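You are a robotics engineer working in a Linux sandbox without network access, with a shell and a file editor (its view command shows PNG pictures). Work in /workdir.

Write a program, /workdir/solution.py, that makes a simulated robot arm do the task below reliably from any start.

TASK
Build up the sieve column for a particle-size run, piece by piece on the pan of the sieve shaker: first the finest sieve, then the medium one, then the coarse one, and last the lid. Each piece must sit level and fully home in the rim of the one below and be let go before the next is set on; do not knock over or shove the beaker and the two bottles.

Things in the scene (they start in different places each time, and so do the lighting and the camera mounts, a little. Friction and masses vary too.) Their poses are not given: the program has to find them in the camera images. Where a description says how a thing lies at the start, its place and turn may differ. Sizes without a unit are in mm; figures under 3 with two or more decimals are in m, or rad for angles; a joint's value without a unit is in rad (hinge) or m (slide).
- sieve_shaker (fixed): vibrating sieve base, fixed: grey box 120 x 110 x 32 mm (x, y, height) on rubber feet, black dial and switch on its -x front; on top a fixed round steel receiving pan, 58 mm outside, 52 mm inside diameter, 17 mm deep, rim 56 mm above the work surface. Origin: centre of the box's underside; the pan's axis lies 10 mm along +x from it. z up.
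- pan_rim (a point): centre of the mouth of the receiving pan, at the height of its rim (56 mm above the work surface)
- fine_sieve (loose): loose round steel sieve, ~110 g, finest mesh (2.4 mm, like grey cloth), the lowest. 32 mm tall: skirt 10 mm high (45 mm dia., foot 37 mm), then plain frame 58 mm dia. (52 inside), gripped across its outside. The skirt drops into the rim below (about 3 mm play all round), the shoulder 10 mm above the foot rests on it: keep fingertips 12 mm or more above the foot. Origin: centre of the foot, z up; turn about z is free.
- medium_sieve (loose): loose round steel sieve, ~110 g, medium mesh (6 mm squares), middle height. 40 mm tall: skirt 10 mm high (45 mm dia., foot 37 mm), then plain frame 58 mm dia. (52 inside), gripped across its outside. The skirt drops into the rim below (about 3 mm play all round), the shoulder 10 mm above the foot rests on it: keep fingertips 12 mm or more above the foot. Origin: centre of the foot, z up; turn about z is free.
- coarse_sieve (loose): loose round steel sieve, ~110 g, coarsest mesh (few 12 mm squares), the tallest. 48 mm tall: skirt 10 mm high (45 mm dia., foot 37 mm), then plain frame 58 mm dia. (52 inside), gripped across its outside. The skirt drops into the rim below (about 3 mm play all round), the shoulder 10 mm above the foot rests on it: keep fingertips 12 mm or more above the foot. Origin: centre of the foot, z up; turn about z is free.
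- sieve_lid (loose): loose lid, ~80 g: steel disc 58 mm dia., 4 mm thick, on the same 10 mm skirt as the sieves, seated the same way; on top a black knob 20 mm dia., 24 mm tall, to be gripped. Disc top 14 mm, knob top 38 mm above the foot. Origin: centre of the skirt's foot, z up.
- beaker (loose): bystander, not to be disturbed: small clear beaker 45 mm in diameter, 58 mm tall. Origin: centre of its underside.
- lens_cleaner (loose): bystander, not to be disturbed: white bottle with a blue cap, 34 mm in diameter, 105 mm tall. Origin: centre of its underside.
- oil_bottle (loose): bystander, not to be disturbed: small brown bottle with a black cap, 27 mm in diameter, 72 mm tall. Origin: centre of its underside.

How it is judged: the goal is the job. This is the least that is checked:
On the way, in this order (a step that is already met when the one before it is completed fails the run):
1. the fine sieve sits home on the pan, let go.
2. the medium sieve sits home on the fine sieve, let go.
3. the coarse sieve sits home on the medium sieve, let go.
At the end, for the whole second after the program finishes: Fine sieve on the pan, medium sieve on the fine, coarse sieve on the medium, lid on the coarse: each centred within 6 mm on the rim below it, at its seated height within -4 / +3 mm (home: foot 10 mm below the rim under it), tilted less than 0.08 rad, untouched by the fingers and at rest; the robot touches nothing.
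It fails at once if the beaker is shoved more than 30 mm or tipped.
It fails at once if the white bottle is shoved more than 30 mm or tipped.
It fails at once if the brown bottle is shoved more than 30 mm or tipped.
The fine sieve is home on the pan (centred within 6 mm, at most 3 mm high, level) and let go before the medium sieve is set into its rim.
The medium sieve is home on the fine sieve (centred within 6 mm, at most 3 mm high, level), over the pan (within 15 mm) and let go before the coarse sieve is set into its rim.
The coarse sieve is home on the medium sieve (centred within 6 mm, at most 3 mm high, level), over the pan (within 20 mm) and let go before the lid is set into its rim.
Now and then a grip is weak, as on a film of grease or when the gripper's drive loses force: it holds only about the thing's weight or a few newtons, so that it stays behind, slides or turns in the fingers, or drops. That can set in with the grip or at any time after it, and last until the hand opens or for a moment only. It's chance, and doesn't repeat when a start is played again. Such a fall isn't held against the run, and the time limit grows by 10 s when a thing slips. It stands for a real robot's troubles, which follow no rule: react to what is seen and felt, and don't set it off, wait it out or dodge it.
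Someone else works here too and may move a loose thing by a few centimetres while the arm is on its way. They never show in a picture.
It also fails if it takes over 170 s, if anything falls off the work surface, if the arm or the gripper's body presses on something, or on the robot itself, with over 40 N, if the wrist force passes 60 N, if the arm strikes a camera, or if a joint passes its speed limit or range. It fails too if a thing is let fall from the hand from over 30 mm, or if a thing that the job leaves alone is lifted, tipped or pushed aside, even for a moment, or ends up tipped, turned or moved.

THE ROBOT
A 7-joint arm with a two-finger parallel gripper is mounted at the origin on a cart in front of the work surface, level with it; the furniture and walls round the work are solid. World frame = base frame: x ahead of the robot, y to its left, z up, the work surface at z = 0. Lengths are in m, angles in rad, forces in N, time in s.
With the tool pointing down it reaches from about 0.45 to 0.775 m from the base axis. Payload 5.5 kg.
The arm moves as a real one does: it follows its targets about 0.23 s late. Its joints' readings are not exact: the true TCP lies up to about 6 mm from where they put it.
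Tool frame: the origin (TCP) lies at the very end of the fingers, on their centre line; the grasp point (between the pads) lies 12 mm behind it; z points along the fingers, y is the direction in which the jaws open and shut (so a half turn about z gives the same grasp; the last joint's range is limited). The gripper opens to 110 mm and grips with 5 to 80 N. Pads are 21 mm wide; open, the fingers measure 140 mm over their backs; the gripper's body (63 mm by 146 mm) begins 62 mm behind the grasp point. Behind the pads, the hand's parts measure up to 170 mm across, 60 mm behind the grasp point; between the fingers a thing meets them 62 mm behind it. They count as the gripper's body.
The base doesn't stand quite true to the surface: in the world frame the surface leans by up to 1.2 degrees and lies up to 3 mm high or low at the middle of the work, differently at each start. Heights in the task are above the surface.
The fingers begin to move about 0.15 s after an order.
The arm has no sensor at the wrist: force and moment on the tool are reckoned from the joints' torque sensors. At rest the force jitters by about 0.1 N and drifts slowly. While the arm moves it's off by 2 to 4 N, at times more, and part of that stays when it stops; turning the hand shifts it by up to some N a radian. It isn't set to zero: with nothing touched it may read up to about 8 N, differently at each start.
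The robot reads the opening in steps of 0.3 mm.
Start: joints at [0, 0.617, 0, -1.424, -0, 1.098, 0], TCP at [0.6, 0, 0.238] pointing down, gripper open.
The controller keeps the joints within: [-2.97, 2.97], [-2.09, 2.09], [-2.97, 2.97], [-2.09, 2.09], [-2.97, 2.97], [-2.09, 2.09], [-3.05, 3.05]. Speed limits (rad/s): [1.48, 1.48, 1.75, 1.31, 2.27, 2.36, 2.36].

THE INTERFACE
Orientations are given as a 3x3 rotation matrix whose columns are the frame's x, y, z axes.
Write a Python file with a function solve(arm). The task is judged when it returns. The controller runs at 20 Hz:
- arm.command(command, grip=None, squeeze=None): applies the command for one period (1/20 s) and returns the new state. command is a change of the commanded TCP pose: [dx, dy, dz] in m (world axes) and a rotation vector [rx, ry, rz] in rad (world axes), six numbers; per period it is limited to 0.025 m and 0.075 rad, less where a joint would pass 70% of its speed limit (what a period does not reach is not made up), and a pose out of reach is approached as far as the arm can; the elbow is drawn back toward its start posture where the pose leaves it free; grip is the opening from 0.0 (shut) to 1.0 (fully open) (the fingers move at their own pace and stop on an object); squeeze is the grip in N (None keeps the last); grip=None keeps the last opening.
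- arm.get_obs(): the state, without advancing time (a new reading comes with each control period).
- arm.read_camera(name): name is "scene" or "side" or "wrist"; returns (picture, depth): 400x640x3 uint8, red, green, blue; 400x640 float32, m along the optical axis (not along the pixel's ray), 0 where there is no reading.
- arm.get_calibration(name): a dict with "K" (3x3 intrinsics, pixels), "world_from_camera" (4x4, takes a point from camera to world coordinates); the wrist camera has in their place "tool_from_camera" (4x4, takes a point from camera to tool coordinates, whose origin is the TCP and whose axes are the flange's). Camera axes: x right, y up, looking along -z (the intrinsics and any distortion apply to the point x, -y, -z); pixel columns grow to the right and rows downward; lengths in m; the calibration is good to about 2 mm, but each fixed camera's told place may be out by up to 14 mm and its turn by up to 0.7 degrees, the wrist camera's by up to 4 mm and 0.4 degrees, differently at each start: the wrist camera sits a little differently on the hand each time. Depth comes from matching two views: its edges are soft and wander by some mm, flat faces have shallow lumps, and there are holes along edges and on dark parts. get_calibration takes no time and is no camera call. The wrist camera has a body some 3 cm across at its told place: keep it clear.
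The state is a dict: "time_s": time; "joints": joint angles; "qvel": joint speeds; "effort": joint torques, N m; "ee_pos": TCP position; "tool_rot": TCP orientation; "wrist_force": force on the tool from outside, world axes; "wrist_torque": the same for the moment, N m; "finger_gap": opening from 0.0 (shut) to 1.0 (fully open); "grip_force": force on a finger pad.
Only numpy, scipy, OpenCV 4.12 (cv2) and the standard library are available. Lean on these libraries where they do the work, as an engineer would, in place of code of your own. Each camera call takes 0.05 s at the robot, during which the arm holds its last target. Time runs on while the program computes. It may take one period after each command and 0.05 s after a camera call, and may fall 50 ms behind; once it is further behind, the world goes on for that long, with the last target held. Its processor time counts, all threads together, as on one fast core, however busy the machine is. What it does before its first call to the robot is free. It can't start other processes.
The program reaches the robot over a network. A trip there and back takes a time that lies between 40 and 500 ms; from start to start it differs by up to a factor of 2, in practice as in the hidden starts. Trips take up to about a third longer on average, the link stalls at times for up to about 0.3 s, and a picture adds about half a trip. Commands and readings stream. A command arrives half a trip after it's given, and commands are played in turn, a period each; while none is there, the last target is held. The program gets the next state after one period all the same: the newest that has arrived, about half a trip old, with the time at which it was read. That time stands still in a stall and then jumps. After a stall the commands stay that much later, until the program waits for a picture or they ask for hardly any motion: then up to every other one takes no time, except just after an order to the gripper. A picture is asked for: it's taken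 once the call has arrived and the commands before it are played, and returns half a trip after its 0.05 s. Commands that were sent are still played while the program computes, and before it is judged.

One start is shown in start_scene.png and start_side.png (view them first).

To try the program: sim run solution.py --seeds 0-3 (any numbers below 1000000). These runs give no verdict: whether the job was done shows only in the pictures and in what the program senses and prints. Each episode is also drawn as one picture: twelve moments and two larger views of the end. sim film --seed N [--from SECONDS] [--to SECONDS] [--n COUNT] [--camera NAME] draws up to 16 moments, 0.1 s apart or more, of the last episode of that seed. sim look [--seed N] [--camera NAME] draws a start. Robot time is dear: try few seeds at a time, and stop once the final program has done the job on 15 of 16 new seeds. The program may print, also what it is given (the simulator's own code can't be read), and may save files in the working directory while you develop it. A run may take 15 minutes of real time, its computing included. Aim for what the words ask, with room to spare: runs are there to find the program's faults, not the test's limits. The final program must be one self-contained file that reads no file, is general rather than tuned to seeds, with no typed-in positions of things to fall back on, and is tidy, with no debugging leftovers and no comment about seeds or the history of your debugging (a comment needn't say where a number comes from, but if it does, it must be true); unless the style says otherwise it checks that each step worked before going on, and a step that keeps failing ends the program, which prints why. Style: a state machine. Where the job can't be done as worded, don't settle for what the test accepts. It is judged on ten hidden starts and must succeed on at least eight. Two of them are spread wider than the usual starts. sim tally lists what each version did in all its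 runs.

View /workdir/start_scene.png

View /workdir/start_side.png

```bash
cd /workdir; ls -la; sim --help; sim run --help; sim look --help; nproc; python3 -c "import matplotlib; print('mpl')"; python3 -V
```

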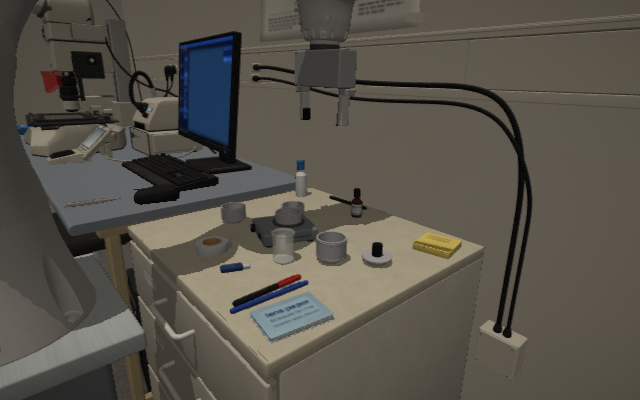

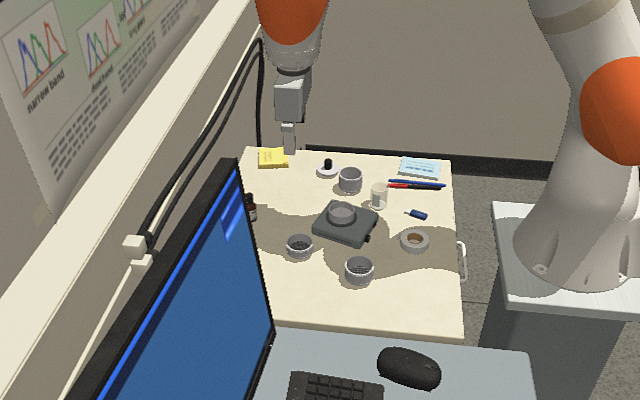

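```text
total 744
drwxr-xr-x  3 agent agent   4096 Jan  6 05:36 .
drwxr-xr-x 23 root  root    4096 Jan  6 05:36 ..
drwxr-xr-x  2 agent agent   4096 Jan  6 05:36 pics
-rw-r--r--  1 agent agent 305951 Jan  1  1970 start_scene.png
-rw-r--r--  1 agent agent 440252 Jan  1  1970 start_side.png
usage: sim [-h] {run,look,film,tally} ...

positional arguments:
  {run,look,film,tally}

options:
  -h, --help            show this help message and exit
usage: sim run [-h] [--seeds SEEDS] [--film] program

positional arguments:
  program

options:
  -h, --help     show this help message and exit
  --seeds SEEDS
  --film
usage: sim look [-h] [--seed SEED] [--camera CAMERA]

options:
  -h, --help       show this help message and exit
  --seed SEED
  --camera CAMERA
4
Python 3.13.15
Traceback (most recent call last):
  File "<string>", line 1, in <module>
    import matplotlib; print('mpl')
    ^^^^^^^^^^^^^^^^^
ModuleNotFoundError: No module named 'matplotlib'
```

```bash
cd /workdir; sim look --seed 1 --camera wrist; sim look --seed 2 --camera side; sim look --seed 3; ls pics; sim film --help
cat > probe.py <<'E'
import numpy as np, pickle, time
def solve(arm):
    d={}
    o=arm.get_obs(); print(o)
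    for n in ['scene','side','wrist']:
        c=arm.get_calibration(n); print(n,c)
        d[n]=(arm.read_camera(n),c,arm.get_obs())
        print(arm.get_obs()['time_s'])
    pickle.dump(d,open('d0.pkl','wb'))
E
sim run probe.py --seeds 0
```

```text
picture: /workdir/pics/look_1.png
picture: /workdir/pics/look_2.png
picture: /workdir/pics/look_3.png
look_1.png
look_2.png
look_3.png
usage: sim film [-h] [--seed SEED] [--from START] [--to STOP] [--n N]
                [--camera CAMERA]

options:
  -h, --help       show this help message and exit
  --seed SEED
  --from START
  --to STOP
  --n N
  --camera CAMERA
seed 0: ran (2.24 s)
  peaks (forces smoothed over 0.04 s; joint_speed as a share of its limit): {'wrist_N': 0.03, 'joint_speed': 0.0}
  printed:
    {'time_s': 0.0, 'joints': array([-1.68485202e-05,  6.17290848e-01,  3.23214640e-05, -1.42439313e+00,
           -1.33409121e-07,  1.09825708e+00,  3.18125760e-05]), 'qvel': array([-0.00074243, -0.00036549, -0.00143268, -0.00026792,  0.00061493,
            0.00052732, -0.00030858]), 'effort': array([ -2.45482787, -62.48413677,  -2.62482608,  25.13104398,
            -1.5803705 ,   0.81312358,   0.09109791]), 'ee_pos': array([6.00042407e-01, 7.96298829e-06, 2.37518207e-01]), 'tool_rot': array([[-9.99998636e-01,  2.22440037e-05,  1.65159759e-03],
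           [ 2.22747629e-05,  1.00000000e+00,  1.86054603e-05],
           [-1.65159717e-03,  1.86422239e-05, -9.99998636e-01]]), 'wrist_force': array([ 2.47909619,  2.82807368, -4.61347653]), 'wrist_torque': array([ 0.69521219, -0.48930414,  0.07254765]), 'grip_force': 0.0, 'finger_gap': 0.9988597285067873}
    scene {'K': array([[380.60365733,   0.        , 323.17814954],
           [  0.        , 380.60365733, 200.61862842],
           [  0.        ,   0.        ,   1.        ]]), 'world_from_camera': array([[ 0.77586205,  0.2170853 , -0.5923783 ,  0.03929515],
           [-0.62935053,  0.20048718, -0.75081476, -0.68351835],
           [-0.04422659,  0.95534227,  0.29217315,  0.31934362],
           [ 0.        ,  0.        ,  0.        ,  1.        ]])}
    0.225
    side {'K': array([[589.12642402,   0.        , 314.15113591],
           [  0.        , 589.12642402, 193.62219466],
           [  0.        ,   0.        ,   1.        ]]), 'world_from_camera': array([[-0.99219827,  0.07383114, -0.10045672,  0.40857825],
           [-0.12452859, -0.62528441,  0.77039732,  0.98258023],
           [-0.00593471,  0.77689663,  0.6296002 ,  0.89511389],
           [ 0.        ,  0.        ,  0.        ,  1.        ]])}
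    0.5417
    wrist {'K': array([[277.75408872,   0.        , 318.72130274],
           [  0.        , 277.75408872, 202.29344565],
           [  0.        ,   0.        ,   1.        ]]), 'tool_from_camera': array([[ 6.01727326e-04, -9.61804534e-01, -2.73736511e-01,
            -7.00051202e-02],
           [-9.99999322e-01, -8.51706271e-04,  7.94369861e-04,
             1.34425592e-02],
           [-9.97171636e-04,  2.73735847e-01, -9.61804394e-01,
            -1.36831817e-01],
           [ 0.00000000e+00,  0.00000000e+00,  0.00000000e+00,
             1.00000000e+00]])}
    0.8583
1 run
```

View /workdir/pics/look_1.png

View /workdir/pics/look_2.png

View /workdir/pics/look_3.png

```bash
cd /workdir; ls -la . pics; python3 -c "
import pickle,cv2,numpy as np
d=pickle.load(open('d0.pkl','rb'))
rows=[]
for n in d:
    (im,dp),c,o=d[n]
    v=cv2.applyColorMap(np.clip((dp-(.3 if n=='wrist' else .6))/(.15 if n=='wrist' else 1)*255,0,255).astype('u1'),cv2.COLORMAP_JET); v[dp==0]=0
    rows.append(np.hstack([im[...,::-1],v]))
cv2.imwrite('v.png',np.vstack(rows))
"
```

View /workdir/v.png

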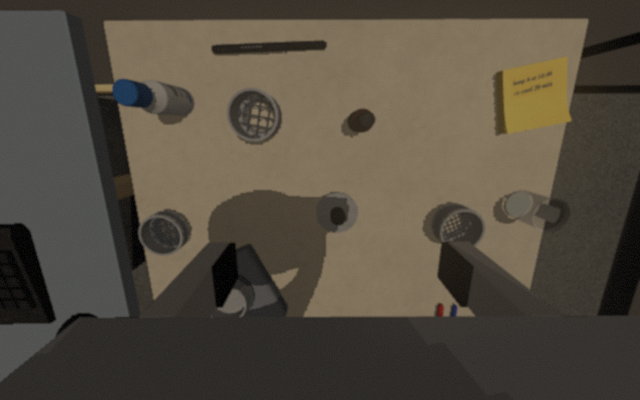

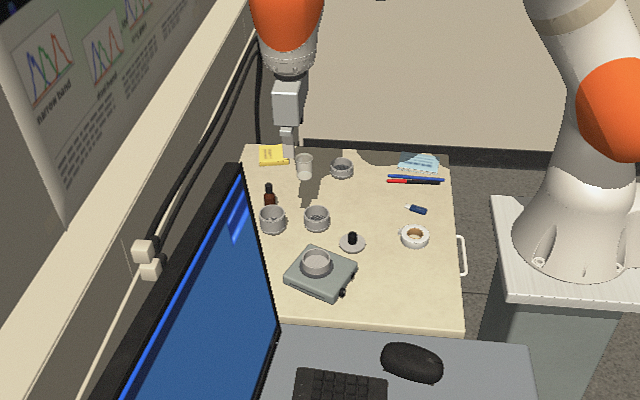

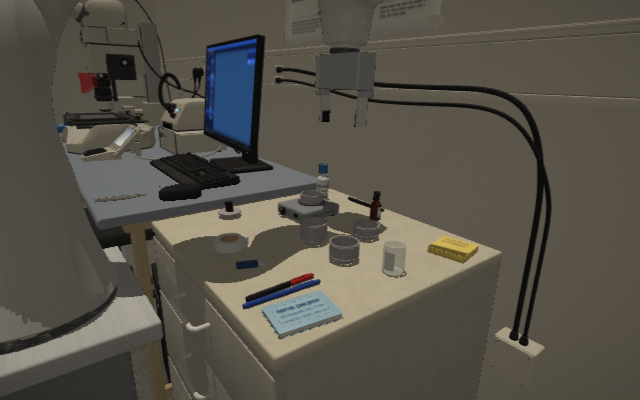

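```text
.:
total 6004
drwxr-xr-x  3 agent agent    4096 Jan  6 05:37 .
drwxr-xr-x 23 root  root     4096 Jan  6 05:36 ..
-rw-r--r--  1 agent agent 5379176 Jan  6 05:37 d0.pkl
drwxr-xr-x  2 agent agent    4096 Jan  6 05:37 pics
-rw-r--r--  1 agent agent     300 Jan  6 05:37 probe.py
-rw-r--r--  1 agent agent  305951 Jan  1  1970 start_scene.png
-rw-r--r--  1 agent agent  440252 Jan  1  1970 start_side.png

pics:
total 1076
drwxr-xr-x 2 agent agent   4096 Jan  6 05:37 .
drwxr-xr-x 3 agent agent   4096 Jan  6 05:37 ..
-rw-r--r-- 1 agent agent 347369 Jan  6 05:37 look_1.png
-rw-r--r-- 1 agent agent 440429 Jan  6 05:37 look_2.png
-rw-r--r-- 1 agent agent 302584 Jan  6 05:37 look_3.png
```

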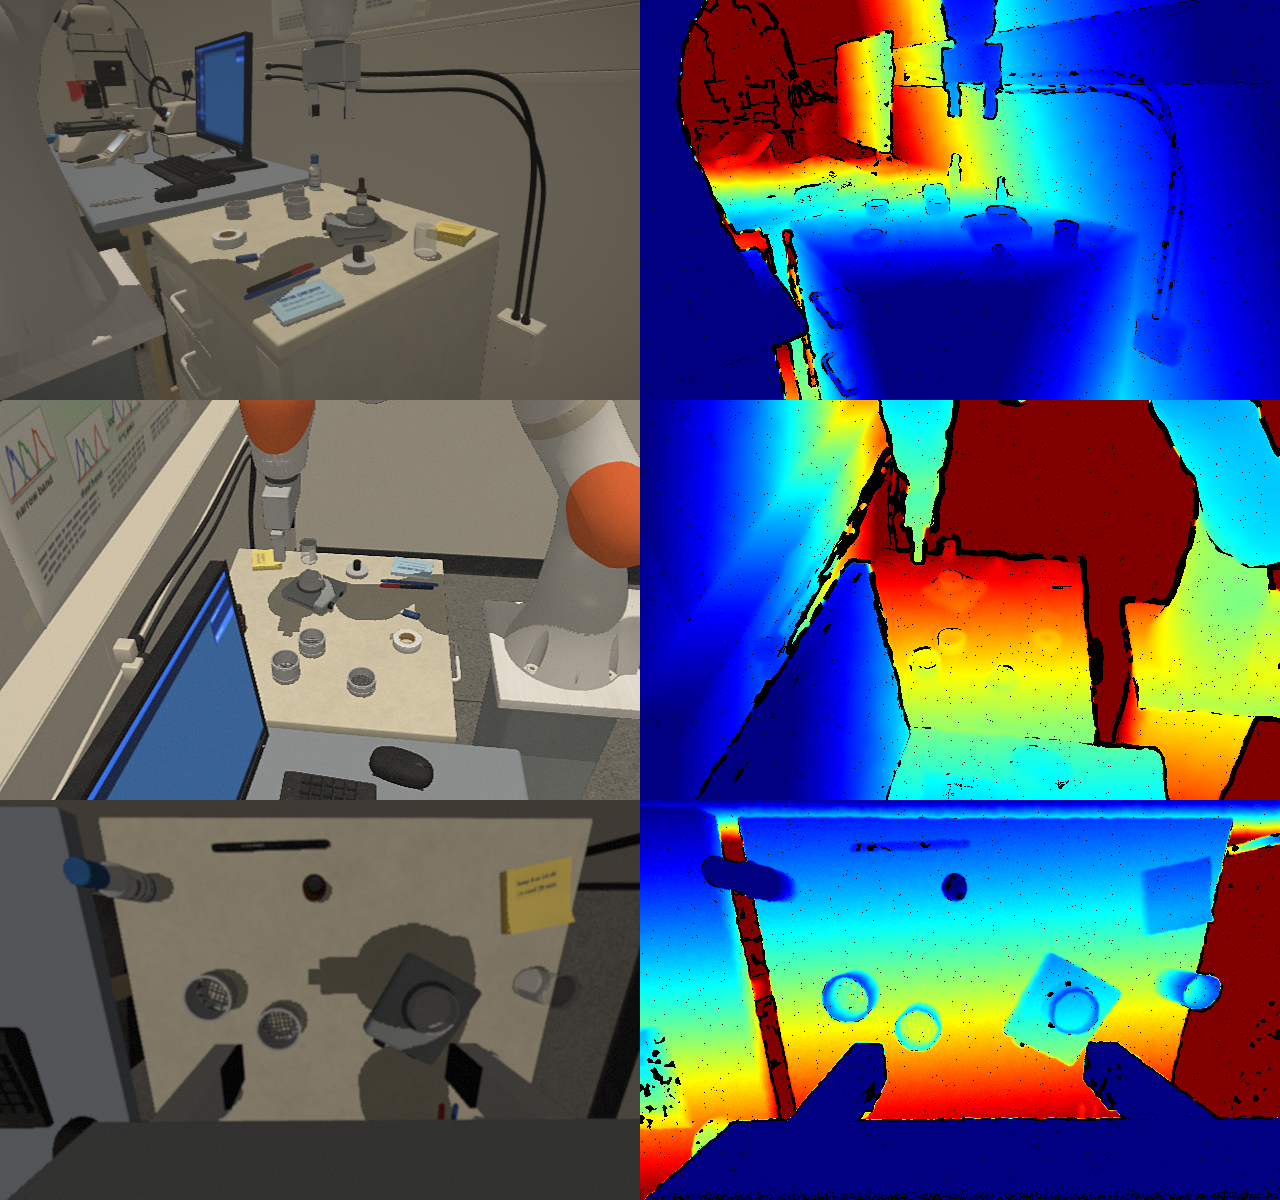

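```bash
cd /workdir; cat > lib.py <<'E'
import pickle,cv2,numpy as np
def cloud(dp,K,T):
    v,u=np.mgrid[:400,:640]
    P=np.stack([(u-K[0,2])/K[0,0]*dp,-(v-K[1,2])/K[1,1]*dp,-dp],-1)
    return P@T[:3,:3].T+T[:3,3]
def camT(c,o):
    if 'world_from_camera' in c: return c['world_from_camera']
    T=np.eye(4);T[:3,:3]=o['tool_rot'];T[:3,3]=o['ee_pos'];return T@c['tool_from_camera']
def hmap(P,x0=.25,x1=.9,y0=-.42,y1=.42,res=.0015,zmax=.12):
    P=P[(P[:,0]>x0)&(P[:,0]<x1)&(P[:,1]>y0)&(P[:,1]<y1)]
    H=np.full((int((x1-x0)/res)+1,int((y1-y0)/res)+1),-1.)
    np.maximum.at(H,(((x1-P[:,0])/res).astype(int),((y1-P[:,1])/res).astype(int)),P[:,2])
    v=cv2.applyColorMap(np.clip((H+.01)/zmax*255,0,255).astype('u1'),cv2.COLORMAP_TURBO);v[H<-.05]=0
    return v
E
python3 -c "
from lib import *
d=pickle.load(open('d0.pkl','rb'))
r=[]
for n in d:
    (im,dp),c,o=d[n]
    P=cloud(dp,c['K'],camT(c,o))[dp>0]
    r.append(hmap(P,res=.002,x1=.95))
cv2.imwrite('v.png',cv2.resize(np.vstack([np.hstack(r[:2]),np.hstack([r[2],r[2]*0])]),None,fx=1.7,fy=1.7,interpolation=0))
"
```

View /workdir/v.png

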